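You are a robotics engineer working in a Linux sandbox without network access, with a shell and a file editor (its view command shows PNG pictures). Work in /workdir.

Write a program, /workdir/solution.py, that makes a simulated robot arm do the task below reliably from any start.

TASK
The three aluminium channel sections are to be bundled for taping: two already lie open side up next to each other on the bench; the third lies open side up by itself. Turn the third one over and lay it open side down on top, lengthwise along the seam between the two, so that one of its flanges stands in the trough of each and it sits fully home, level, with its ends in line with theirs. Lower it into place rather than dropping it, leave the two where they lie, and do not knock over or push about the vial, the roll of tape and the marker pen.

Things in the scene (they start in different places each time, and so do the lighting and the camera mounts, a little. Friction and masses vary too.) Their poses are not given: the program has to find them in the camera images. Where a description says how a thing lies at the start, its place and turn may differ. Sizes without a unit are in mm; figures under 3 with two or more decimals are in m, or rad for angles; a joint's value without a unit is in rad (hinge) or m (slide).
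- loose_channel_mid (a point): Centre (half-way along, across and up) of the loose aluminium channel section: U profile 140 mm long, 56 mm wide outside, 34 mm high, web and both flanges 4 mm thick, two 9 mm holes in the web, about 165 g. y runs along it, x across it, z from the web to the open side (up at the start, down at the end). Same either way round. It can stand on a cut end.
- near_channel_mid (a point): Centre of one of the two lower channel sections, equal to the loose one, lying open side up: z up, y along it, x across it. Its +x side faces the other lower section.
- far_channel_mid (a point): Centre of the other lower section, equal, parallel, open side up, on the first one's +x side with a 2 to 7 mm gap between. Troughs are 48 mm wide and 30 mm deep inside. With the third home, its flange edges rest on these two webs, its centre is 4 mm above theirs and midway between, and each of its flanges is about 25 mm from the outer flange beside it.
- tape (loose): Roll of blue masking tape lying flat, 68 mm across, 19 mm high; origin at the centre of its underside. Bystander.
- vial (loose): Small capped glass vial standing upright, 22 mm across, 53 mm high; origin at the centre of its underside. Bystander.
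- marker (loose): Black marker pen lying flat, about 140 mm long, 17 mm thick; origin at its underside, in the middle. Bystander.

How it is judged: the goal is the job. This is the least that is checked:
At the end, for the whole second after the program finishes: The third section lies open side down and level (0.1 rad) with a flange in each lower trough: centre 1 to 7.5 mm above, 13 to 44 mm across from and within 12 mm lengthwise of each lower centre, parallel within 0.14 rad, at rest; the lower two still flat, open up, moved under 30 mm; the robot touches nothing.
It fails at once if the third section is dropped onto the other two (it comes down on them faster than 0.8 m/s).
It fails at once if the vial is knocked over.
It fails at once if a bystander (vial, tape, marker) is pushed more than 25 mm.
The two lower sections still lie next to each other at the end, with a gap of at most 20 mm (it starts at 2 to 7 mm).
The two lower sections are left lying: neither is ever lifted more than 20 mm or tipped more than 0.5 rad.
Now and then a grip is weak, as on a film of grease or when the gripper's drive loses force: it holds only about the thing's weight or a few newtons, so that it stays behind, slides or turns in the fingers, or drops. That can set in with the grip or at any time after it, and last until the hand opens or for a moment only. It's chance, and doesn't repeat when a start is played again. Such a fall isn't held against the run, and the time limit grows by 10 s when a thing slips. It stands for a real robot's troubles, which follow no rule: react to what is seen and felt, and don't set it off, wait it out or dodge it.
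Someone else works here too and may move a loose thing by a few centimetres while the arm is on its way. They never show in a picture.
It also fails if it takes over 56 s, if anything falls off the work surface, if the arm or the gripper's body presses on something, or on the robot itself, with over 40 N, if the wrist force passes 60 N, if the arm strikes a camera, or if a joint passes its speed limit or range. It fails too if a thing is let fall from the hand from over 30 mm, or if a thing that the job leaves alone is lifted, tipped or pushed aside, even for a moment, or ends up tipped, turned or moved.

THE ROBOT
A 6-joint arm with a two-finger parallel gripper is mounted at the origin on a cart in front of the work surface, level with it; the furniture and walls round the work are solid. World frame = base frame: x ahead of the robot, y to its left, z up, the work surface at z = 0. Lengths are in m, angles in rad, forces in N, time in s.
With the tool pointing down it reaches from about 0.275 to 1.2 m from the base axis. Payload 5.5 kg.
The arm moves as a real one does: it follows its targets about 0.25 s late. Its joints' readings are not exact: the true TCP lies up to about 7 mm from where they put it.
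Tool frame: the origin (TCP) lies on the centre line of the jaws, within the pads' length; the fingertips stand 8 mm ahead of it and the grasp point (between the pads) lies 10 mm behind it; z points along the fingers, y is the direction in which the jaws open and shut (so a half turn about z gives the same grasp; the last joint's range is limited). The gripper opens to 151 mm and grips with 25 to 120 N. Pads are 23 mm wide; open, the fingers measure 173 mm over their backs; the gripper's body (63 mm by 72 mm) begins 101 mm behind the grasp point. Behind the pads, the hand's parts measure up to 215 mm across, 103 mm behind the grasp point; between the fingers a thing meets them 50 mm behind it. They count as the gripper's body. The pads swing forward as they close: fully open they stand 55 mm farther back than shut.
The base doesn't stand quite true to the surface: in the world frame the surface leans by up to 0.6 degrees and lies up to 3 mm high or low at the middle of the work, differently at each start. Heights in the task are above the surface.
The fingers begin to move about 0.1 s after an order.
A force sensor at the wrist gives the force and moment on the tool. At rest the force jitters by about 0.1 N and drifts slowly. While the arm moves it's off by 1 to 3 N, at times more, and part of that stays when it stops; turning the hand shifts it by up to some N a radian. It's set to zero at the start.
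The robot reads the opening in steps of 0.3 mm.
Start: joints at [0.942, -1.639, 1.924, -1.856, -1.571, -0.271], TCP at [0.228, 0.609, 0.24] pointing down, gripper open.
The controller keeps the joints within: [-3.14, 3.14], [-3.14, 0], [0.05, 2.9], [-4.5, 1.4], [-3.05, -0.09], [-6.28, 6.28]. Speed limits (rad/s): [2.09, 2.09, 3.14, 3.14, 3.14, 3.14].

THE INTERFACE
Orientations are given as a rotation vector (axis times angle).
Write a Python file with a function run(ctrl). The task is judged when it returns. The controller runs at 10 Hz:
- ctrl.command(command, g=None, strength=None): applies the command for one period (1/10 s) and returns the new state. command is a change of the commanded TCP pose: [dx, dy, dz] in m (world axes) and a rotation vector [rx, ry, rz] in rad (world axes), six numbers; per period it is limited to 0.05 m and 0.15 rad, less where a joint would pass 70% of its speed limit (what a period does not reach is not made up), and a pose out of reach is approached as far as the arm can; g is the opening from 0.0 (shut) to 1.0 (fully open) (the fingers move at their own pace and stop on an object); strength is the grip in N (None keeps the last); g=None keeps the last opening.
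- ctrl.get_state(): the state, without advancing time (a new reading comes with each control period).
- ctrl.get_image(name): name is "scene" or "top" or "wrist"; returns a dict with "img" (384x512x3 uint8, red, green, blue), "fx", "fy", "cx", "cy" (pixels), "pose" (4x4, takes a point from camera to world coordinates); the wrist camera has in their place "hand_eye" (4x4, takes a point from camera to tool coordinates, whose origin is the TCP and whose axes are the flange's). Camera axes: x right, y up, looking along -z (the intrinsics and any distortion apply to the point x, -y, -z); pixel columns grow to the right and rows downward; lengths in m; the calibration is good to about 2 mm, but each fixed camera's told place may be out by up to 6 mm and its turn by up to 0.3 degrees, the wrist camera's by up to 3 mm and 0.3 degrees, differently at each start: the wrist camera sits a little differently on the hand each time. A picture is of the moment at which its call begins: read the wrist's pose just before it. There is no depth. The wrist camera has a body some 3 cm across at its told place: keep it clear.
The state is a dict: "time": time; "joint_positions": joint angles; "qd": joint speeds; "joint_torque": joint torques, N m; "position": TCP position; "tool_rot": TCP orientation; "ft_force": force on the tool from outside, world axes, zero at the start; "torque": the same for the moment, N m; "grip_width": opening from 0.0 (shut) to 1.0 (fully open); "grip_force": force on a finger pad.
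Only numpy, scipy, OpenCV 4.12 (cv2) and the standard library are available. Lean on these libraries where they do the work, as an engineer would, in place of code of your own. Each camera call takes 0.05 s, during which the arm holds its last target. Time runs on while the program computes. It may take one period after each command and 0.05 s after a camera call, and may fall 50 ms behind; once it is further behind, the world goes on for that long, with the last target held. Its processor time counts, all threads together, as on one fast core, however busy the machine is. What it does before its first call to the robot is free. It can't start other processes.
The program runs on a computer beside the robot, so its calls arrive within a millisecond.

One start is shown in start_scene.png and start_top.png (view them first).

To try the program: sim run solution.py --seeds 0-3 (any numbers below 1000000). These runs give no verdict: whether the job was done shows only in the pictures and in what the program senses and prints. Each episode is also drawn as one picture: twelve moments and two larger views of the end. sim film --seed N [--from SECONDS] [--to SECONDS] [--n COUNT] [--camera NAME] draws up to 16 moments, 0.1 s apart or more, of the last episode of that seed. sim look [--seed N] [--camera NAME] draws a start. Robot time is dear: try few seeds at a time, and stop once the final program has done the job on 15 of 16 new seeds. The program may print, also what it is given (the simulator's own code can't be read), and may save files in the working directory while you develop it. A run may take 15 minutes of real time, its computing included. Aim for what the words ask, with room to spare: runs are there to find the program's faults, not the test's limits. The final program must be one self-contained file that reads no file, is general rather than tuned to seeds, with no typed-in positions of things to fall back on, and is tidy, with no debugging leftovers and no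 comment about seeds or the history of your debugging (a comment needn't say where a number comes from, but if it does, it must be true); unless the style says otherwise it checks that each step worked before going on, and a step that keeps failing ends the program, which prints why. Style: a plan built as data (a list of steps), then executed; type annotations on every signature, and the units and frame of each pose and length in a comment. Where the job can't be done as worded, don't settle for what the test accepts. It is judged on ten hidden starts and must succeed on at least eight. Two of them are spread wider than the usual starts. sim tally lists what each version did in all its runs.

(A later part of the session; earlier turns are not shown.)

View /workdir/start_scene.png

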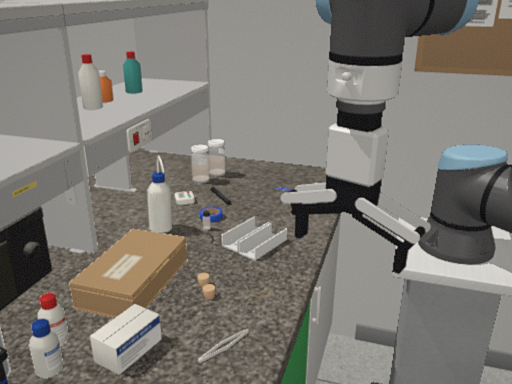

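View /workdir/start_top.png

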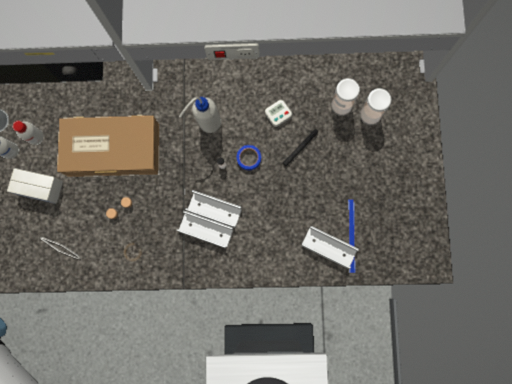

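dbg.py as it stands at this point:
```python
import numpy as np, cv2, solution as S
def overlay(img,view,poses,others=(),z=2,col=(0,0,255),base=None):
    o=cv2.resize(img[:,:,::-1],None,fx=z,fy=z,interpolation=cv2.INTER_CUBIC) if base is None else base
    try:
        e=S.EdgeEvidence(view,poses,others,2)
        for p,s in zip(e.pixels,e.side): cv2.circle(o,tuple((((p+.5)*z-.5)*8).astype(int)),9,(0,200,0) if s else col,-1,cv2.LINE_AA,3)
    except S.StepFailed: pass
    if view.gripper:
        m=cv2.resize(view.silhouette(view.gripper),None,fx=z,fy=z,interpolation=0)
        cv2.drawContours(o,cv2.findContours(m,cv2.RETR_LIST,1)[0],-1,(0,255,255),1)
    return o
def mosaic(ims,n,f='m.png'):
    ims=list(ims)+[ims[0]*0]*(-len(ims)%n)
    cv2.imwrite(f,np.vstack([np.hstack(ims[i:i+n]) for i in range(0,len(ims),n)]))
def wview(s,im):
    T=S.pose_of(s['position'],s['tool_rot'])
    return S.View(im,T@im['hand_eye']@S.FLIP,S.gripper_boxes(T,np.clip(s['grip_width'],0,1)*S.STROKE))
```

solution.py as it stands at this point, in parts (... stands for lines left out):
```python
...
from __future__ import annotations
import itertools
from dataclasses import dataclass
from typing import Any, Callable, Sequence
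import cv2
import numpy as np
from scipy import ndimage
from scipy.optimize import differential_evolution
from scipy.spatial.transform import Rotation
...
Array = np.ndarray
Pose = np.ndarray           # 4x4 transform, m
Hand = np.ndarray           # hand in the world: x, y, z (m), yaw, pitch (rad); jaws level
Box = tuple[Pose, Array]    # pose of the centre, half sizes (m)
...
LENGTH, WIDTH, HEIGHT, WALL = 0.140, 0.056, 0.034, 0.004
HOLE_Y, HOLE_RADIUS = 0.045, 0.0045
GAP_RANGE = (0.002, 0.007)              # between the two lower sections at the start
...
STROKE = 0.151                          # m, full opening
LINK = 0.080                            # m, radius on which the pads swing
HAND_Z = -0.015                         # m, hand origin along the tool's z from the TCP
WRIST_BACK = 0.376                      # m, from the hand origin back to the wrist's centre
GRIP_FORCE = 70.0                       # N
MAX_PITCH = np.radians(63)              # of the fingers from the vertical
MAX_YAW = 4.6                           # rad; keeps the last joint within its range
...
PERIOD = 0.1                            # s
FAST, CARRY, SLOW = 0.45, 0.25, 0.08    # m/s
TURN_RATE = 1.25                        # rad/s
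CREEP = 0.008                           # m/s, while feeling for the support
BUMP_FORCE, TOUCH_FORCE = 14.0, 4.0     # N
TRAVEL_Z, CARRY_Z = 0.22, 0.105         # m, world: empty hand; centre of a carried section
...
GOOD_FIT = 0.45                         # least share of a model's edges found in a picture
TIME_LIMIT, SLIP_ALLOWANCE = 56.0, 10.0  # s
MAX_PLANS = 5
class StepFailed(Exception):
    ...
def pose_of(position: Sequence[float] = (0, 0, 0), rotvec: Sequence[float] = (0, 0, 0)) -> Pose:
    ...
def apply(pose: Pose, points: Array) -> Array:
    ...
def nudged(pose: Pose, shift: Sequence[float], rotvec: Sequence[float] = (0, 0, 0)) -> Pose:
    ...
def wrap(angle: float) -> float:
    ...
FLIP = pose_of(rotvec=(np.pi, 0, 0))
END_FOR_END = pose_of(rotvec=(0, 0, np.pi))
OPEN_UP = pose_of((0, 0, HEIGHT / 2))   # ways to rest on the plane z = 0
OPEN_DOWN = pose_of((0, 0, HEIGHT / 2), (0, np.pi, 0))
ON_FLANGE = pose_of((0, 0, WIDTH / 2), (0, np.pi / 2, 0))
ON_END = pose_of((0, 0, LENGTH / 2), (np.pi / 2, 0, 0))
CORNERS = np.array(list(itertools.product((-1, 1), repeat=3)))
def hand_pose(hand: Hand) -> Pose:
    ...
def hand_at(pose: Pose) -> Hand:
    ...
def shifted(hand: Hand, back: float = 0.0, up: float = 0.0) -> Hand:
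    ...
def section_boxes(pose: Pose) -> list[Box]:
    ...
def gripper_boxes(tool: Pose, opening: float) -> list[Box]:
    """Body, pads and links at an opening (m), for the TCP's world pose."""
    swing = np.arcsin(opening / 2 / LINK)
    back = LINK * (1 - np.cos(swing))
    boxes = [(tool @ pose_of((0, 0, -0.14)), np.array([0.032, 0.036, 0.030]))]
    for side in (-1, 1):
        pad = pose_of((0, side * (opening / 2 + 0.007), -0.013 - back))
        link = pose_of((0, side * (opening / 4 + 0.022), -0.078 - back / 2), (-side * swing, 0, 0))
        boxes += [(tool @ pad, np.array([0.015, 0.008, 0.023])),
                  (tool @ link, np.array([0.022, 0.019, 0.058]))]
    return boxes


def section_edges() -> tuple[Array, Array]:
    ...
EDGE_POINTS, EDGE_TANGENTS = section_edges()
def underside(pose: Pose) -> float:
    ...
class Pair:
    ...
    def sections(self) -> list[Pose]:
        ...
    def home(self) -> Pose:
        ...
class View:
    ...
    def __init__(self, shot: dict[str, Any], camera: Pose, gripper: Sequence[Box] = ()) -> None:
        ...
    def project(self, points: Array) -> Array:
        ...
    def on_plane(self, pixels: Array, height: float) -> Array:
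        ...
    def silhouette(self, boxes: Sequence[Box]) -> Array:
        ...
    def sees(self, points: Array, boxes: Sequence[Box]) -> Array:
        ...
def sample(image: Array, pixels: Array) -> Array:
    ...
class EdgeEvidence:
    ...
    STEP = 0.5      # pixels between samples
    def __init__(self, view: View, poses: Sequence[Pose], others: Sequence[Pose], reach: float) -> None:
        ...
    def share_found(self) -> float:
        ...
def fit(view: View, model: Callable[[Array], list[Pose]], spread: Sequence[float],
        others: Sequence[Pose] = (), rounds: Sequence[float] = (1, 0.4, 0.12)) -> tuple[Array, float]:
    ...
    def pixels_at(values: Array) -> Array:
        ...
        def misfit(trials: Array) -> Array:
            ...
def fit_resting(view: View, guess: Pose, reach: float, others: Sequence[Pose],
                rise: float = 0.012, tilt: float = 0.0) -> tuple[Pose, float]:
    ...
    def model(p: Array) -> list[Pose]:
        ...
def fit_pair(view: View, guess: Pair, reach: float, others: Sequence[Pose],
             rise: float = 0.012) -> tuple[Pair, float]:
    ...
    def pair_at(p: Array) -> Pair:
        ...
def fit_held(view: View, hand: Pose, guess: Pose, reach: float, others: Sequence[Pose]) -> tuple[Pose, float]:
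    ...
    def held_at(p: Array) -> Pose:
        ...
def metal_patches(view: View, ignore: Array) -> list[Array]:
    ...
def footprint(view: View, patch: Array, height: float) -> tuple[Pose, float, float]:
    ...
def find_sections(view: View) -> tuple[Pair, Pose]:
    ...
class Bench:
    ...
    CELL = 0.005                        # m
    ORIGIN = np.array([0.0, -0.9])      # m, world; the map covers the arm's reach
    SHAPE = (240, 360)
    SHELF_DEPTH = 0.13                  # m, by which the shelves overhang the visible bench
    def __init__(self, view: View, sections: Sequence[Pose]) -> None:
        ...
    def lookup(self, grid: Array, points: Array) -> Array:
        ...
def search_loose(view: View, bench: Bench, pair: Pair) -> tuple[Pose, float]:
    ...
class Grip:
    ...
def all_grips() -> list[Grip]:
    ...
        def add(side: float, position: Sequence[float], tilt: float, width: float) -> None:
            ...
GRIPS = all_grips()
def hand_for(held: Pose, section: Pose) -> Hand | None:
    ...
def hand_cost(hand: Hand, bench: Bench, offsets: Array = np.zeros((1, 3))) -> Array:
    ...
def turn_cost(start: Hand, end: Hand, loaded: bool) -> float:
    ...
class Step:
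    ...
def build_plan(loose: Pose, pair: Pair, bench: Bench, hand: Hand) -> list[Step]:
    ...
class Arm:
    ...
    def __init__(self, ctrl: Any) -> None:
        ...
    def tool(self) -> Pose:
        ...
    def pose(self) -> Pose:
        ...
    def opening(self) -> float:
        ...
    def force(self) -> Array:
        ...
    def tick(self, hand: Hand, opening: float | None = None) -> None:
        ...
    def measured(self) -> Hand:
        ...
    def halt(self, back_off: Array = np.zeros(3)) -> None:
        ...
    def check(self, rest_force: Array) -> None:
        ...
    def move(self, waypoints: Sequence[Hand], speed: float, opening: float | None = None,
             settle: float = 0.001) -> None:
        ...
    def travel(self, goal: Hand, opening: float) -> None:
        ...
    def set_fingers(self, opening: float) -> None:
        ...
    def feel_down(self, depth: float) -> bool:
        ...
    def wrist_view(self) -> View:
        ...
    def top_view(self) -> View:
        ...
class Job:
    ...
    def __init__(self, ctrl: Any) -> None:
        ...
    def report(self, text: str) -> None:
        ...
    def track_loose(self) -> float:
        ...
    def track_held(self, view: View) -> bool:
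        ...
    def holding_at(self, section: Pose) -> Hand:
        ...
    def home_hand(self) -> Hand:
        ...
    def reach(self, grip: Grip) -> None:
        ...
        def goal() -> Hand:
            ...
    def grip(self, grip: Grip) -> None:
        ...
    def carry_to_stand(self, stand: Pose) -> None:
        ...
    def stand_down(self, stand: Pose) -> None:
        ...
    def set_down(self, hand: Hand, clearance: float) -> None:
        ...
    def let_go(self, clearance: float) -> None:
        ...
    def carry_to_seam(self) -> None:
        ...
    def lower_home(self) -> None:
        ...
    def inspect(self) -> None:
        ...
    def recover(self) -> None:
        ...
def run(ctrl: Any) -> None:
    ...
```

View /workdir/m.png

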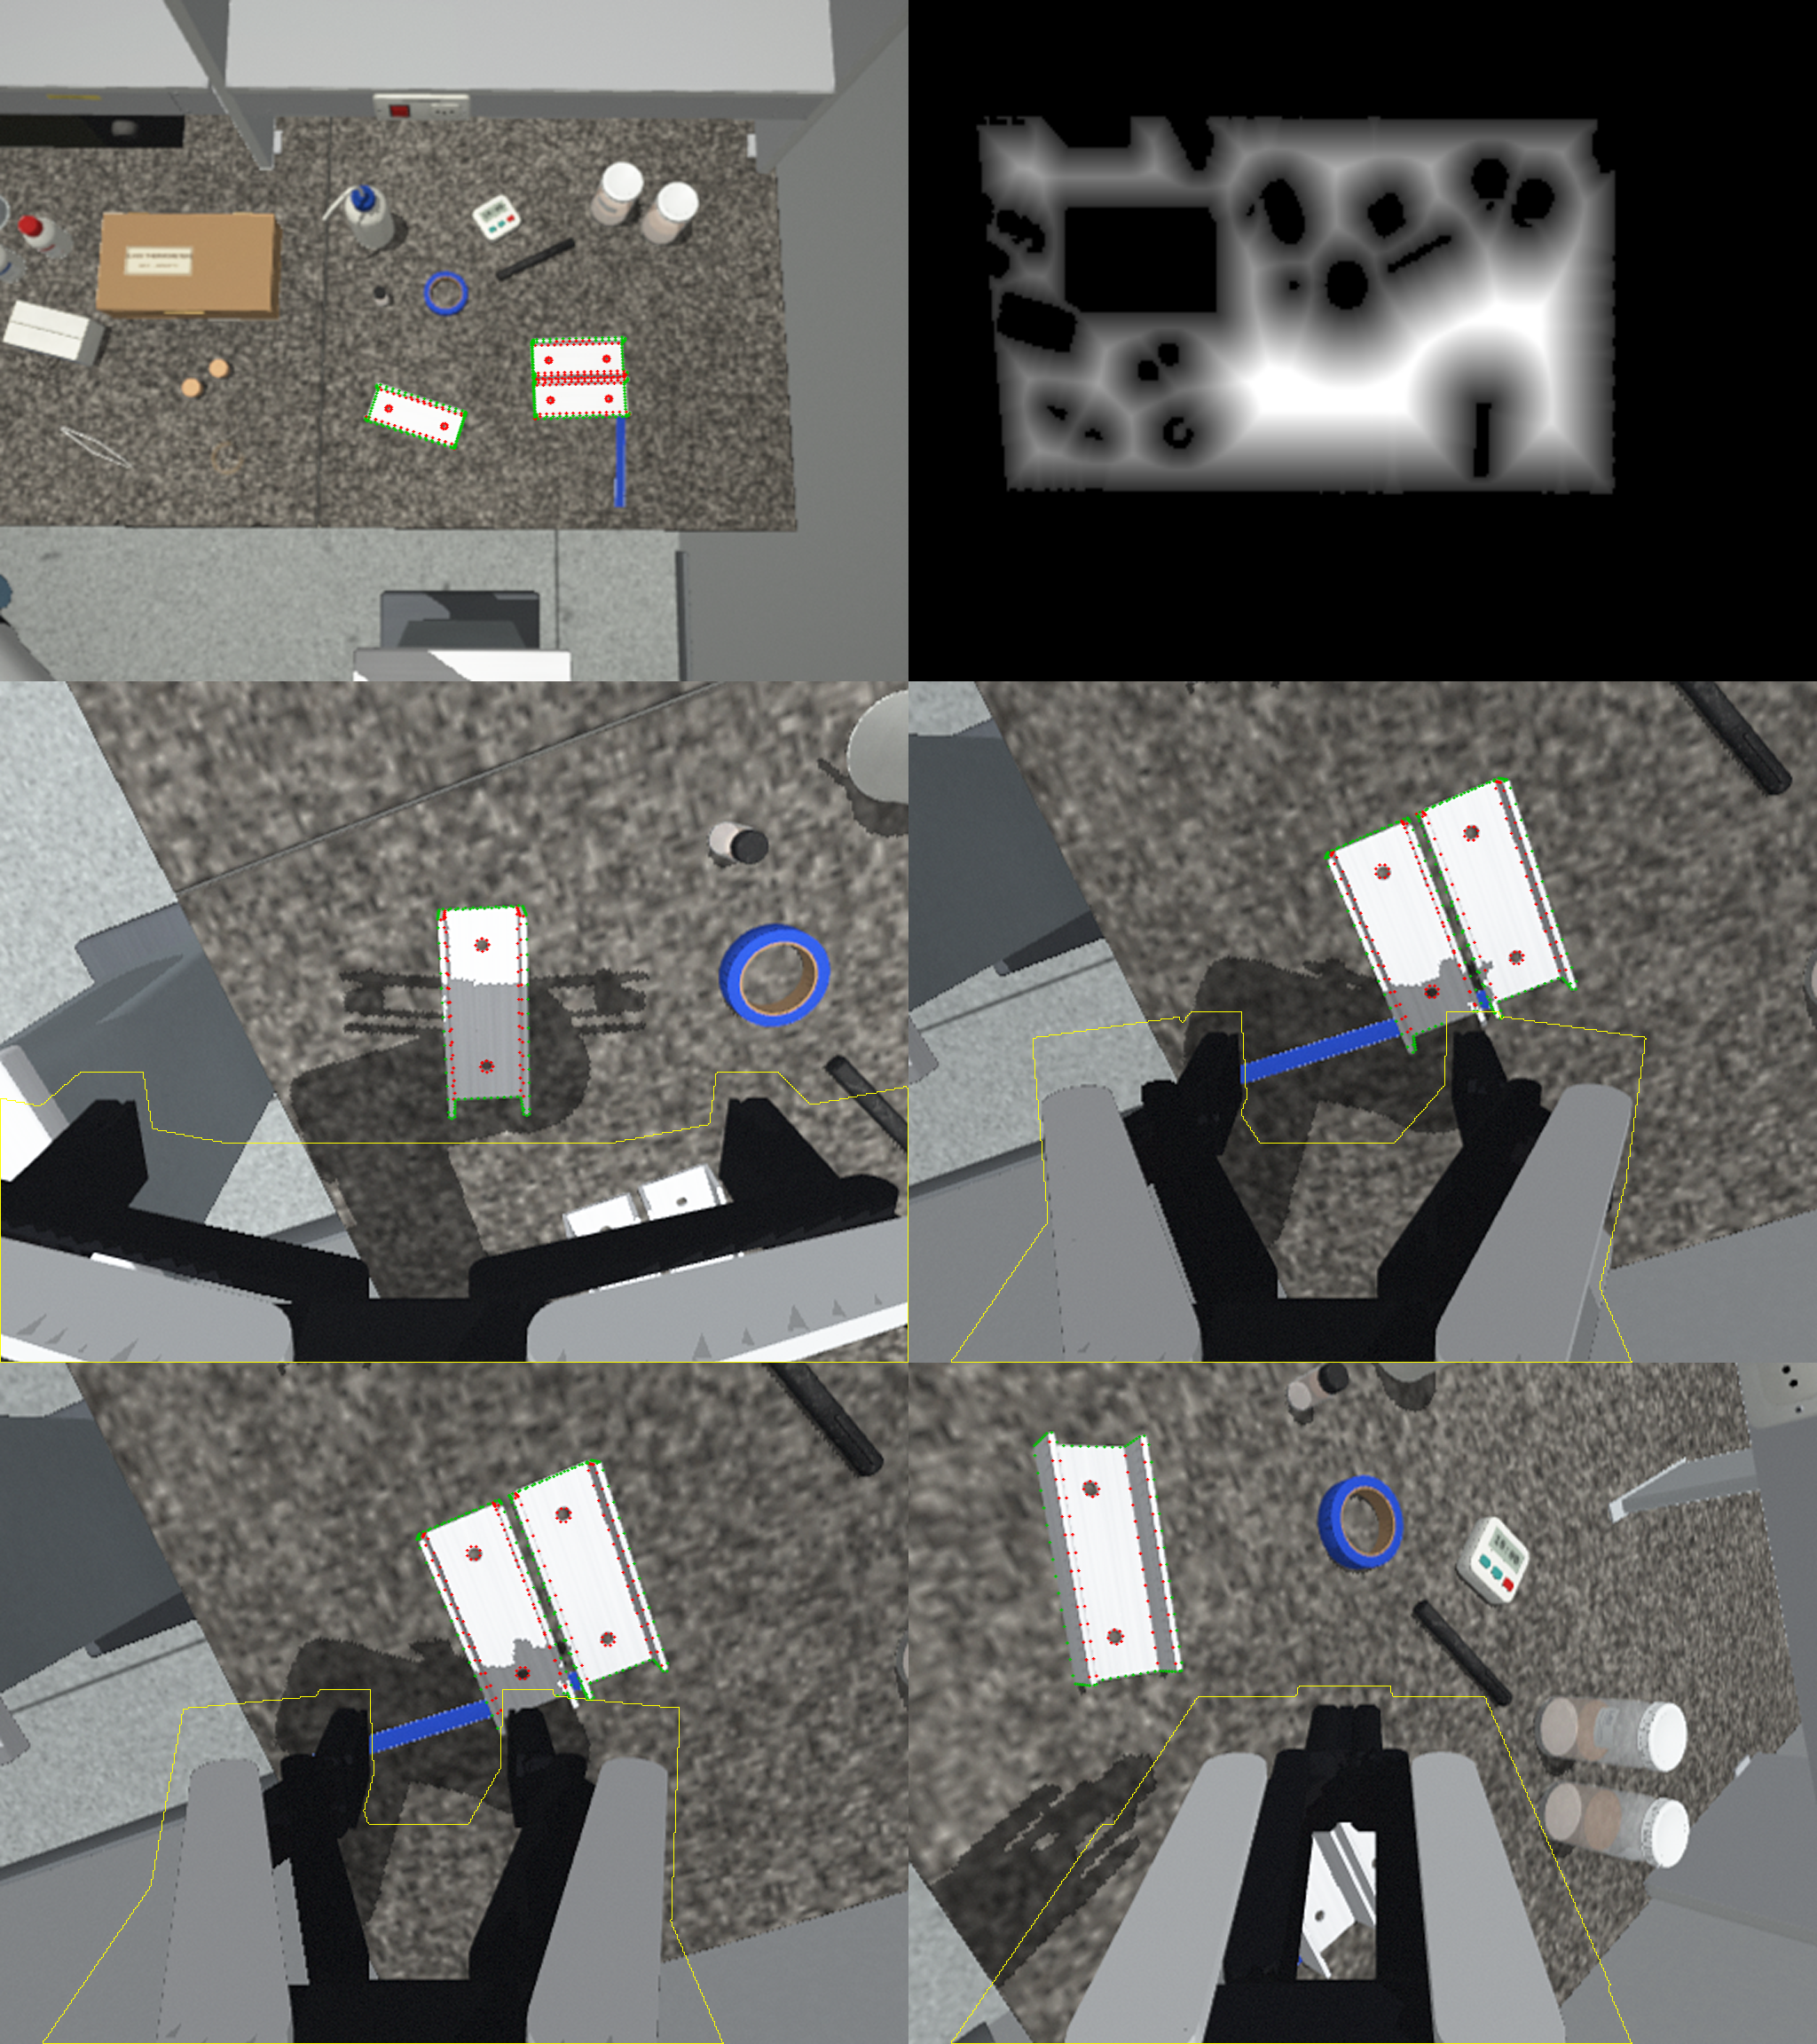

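```bash
cd /workdir; python3 - <<'E'
s=open('solution.py').read()
s=s.replace("pose_of((0, 0, -0.14)), np.array([0.032, 0.036, 0.030]))","pose_of((0, 0, -0.145)), np.array([0.016, 0.036, 0.022]))")
s=s.replace("side * (opening / 2 + 0.007), -0.013 - back))","side * (opening / 2 + 0.006), -0.014 - back))")
s=s.replace("side * (opening / 4 + 0.022), -0.078 - back / 2)","side * (opening / 4 + 0.024), -0.084 - back / 2)")
s=s.replace("np.array([0.015, 0.008, 0.023])","np.array([0.012, 0.008, 0.022])").replace("np.array([0.022, 0.019, 0.058])","np.array([0.016, 0.018, 0.054])")
open('solution.py','w').write(s)
E
cat > harness.txt <<'E'


# ---- development harness
import pickle as _pk, time as _tm, traceback as _tb
_LOG=[]; _run=run
class _C:
    def __init__(s,c): s.c=c; s.step=''; s.t0=0; s.n=0; s.fired=False; s.ov=0
    def command(s,c,g=None,f=None):
        g,f=_inject(s,g,f)
        st=s.c.command(c,g,f); s.n+=1; _LOG.append(('s',st,c,g)); return st
    def get_state(s): return s.c.get_state()
    def get_image(s,n):
        st=s.c.get_state(); im=s.c.get_image(n); _LOG.append(('i',st,im,n)); return im
def _inject(s,g,f): return g,f
#INJECT
_fit=fit
def fit(view,model,spread,others=(),*a,**k):
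    p,sh=_fit(view,model,spread,others,*a,**k)
    _LOG.append(('f',model(p),list(others),sh,view.camera,model(p*0),list(spread))); return p,sh
_rep=Job.report
def _r(self,t):
    c=self.arm.ctrl; c.step=t; c.n=0; _LOG.append(('r',t)); _rep(self,t)
Job.report=_r
def run(ctrl):
    c=_C(ctrl)
    try: _run(c)
    except Exception: print(_tb.format_exc())
    c.step='end'; c.get_image('scene'); c.get_image('top')
    key='%.3f'%_LOG[0][2]['fx']
    print('log',key); _pk.dump(_LOG,open('data/%s_%s.pkl'%(_TAG,key),'wb'))
E
cat > dev.sh <<'E'
#!/bin/bash
# dev.sh TAG SEEDS [injectfile]
python3 - "$1" "$3" <<'P'
import sys
h=open('harness.txt').read()
if sys.argv[2]: h=h.replace('#INJECT',open(sys.argv[2]).read())
open('dev.py','w').write(open('solution.py').read()+h+f"\n_TAG={sys.argv[1]!r}\n")
P
sim run dev.py --seeds $2
E
chmod +x dev.sh
cat > show.py <<'E'
import pickle,sys
from dbg import *
np.set_printoptions(precision=4,suppress=True,linewidth=160)
L=pickle.load(open(sys.argv[1],'rb')); groups=[]
for e in L:
    if e[0]=='i': groups.append([e,[]])
    if e[0]=='f': groups[-1][1].append(e)
ims=[]
for k,(e,fs) in enumerate(groups):
    if not fs or e[3]!='wrist': continue
    v=wview(e[1],e[2]); v.camera=fs[0][4]; o=None
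    for n in (2,1):
        ff=[f for f in fs if len(f[1])==n]
        if ff:
            f=max(ff,key=lambda f:f[3]); o=overlay(e[2]['img'],v,f[1],f[2],base=o,col=(0,0,255) if n==1 else (255,0,0))
            print(k,'t=%.1f'%e[1]['time'],n,np.mean([p[:3,3] for p in f[1]],0),'d',(np.mean([p[:3,3] for p in f[1]],0)-np.mean([p[:3,3] for p in f[5]],0))*1000,np.array([x[3] for x in ff]).round(2))
    cv2.putText(o,'%d t=%.1f'%(k,e[1]['time']),(10,30),0,1,(0,255,255),2)
    ims.append(cv2.resize(o,(680,510),interpolation=cv2.INTER_AREA))
a=int(sys.argv[2]) if len(sys.argv)>2 else 0
mosaic(ims[a:a+12],3)
E
cat > trace.py <<'E'
import pickle,sys,numpy as np
np.set_printoptions(precision=4,suppress=True,linewidth=160)
L=pickle.load(open(sys.argv[1],'rb'));a,b=map(float,sys.argv[2:4]);t=0
for e in L:
    if e[0]=='s':
        s=e[1];t=s['time']
        if a<=t<=b: print('%.2f'%t,s['position'],s['ft_force'].round(1),s['torque'].round(2),'w%.1f f%.0f'%(s['grip_width']*151,s['grip_force']))
    if e[0]=='r' and a<=t<=b: print(e[1])
E
./dev.sh a 0
```

```text
seed 0: ran (7.59 s, 0.26 s of it while the program computed)
  peaks (forces smoothed over 0.04 s; joint_speed as a share of its limit): {'wrist_N': 62.3, 'joint_speed': 0.59}
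  printed:
      0.0 s  reach for the section
      6.6 s  grip it
      7.1 s  turn it upright
      7.3 s  failed: the hand met something with 15 N
    Giving up: no recovery.
    log 492.175
seed 0 drawn, picture: /workdir/pics/film_2_0.png
1 run
```

```bash
cd /workdir; python3 trace.py data/a_492.175.pkl 3.5 8; python3 show.py data/a_492.175.pkl
```

View /workdir/m.png

```text
3.51 [0.4549 0.0904 0.1738] [ 0.8  0.1 -0.7] [-0.72  0.15 -0.01] w88.0 f0
3.61 [0.4613 0.077  0.16  ] [-0.4 -0.5 -2.7] [-1.18  0.25 -0.02] w88.0 f0
3.71 [0.4682 0.0643 0.1477] [-0.3 -3.3 -0.7] [-1.64  0.33 -0.03] w88.0 f0
3.81 [0.4747 0.0532 0.1386] [ 0.5 -2.9 -2.1] [-2.01  0.44 -0.04] w88.0 f0
3.91 [0.4795 0.045  0.1331] [ 0.5 -2.1 -2.1] [-2.13  0.54 -0.04] w88.0 f0
4.01 [0.4825 0.04   0.1304] [-0.5 -0.8 -1.1] [-2.1   0.59 -0.02] w88.0 f0
4.11 [0.4841 0.0373 0.1292] [-0.  -1.2 -0.5] [-2.06  0.61 -0.01] w88.0 f0
4.21 [0.4849 0.0359 0.1286] [ 0.1 -0.8 -0.5] [-2.02  0.62  0.  ] w88.0 f0
4.36 [0.4855 0.0352 0.1281] [-0.4 -1.  -0.7] [-1.99  0.63 -0.  ] w88.0 f0
4.46 [0.4861 0.036  0.1253] [ 0.2 -0.9 -0. ] [-1.95  0.6  -0.01] w88.0 f0
4.56 [0.4872 0.0387 0.1176] [ 0.1 -0.1 -0.1] [-1.94  0.62  0.  ] w88.0 f0
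4.66 [0.4889 0.0434 0.1045] [ 0.2 -1.8 -0.5] [-2.    0.63 -0.01] w88.0 f0
4.76 [0.4905 0.0492 0.0896] [-0.5 -1.6 -0.8] [-2.04  0.65 -0.01] w88.0 f0
4.86 [0.4917 0.0542 0.0773] [ 0.3 -1.3 -1.6] [-2.07  0.66  0.  ] w88.0 f0
4.96 [0.4923 0.0575 0.0696] [-0.3 -0.5 -1.1] [-2.04  0.68  0.01] w88.0 f0
5.06 [0.4927 0.0592 0.0655] [-0.2 -1.1 -1.1] [-2.03  0.64 -0.01] w88.0 f0
5.16 [0.4929 0.0601 0.0635] [-1.  -1.2 -1.2] [-2.02  0.66  0.  ] w88.0 f0
5.31 [0.4931 0.0607 0.0622] [-0.3 -1.5 -0.5] [-2.02  0.64 -0.01] w88.0 f0
5.41 [0.4937 0.0621 0.0608] [-0.8 -0.8 -0.6] [-2.01  0.65 -0.  ] w88.0 f0
5.51 [0.4948 0.0655 0.058 ] [-0.7 -1.8 -0. ] [-2.03  0.65  0.  ] w88.0 f0
5.61 [0.4962 0.0701 0.0542] [-0.3 -0.3 -0.2] [-1.99  0.65  0.  ] w88.0 f0
5.71 [0.4975 0.0745 0.0507] [ 0.3 -1.5 -0.2] [-1.98  0.63 -0.02] w88.0 f0
5.81 [0.4983 0.0773 0.048 ] [ 0.  -0.4 -0.4] [-1.96  0.64  0.  ] w88.0 f0
5.91 [0.4988 0.0788 0.0455] [ 0.1 -1.  -0.2] [-1.96  0.63 -0.01] w88.0 f0
6.01 [0.499  0.0795 0.0425] [-0.1 -0.2 -0. ] [-1.97  0.63 -0.  ] w88.0 f0
6.11 [0.4992 0.0798 0.0392] [-0.2 -0.3 -0.4] [-1.99  0.65  0.01] w88.0 f0
6.21 [0.4992 0.08   0.0355] [-0.5 -1.2 -0.3] [-2.01  0.64 -0.01] w88.0 f0
6.31 [0.4992 0.0801 0.0321] [-0.8 -1.  -0.7] [-2.01  0.64 -0.  ] w88.0 f0
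6.41 [0.4992 0.0802 0.0295] [-0.2 -0.8 -0.6] [-2.02  0.64 -0.01] w88.0 f0
6.51 [0.4992 0.0802 0.0279] [-0.9 -1.  -0.5] [-2.01  0.64 -0.  ] w88.0 f0
6.61 [0.4992 0.0802 0.027 ] [-0.4 -0.7 -0.5] [-2.    0.64 -0.  ] w88.0 f0
grip it
6.71 [0.4992 0.0802 0.0266] [-0.2 -0.5 -0.3] [-2.    0.64  0.01] w88.0 f0
6.81 [0.4992 0.0802 0.0264] [-0.2 -0.6 -0.6] [-2.    0.64 -0.  ] w73.8 f0
6.91 [0.4992 0.0802 0.0263] [-0.5 -0.3 -0.5] [-1.99  0.65 -0.  ] w57.6 f0
7.01 [0.4997 0.0801 0.0267] [-2.8 -1.1 12.7] [1.04 0.7  0.52] w53.9 f72
7.11 [0.4997 0.0801 0.0267] [-3.4 -1.  13.3] [1.18 0.8  0.62] w53.9 f72
turn it upright
7.21 [0.4996 0.0801 0.0269] [ 0.1 -0.7 -1.4] [-2.25  0.58 -0.13] w53.9 f73
7.31 [0.4992 0.0802 0.0284] [-0.2 -0.8 -1.5] [-2.29  0.75  0.02] w53.9 f73
failed: the hand met something with 15 N
1 t=4.2 1 [0.4963 0.0707 0.0262] d [-1.5607 -2.5953  8.5666] [0.94]
2 t=5.2 1 [0.4962 0.071  0.0257] d [-0.0631  0.3618 -0.5437] [0.92]
```

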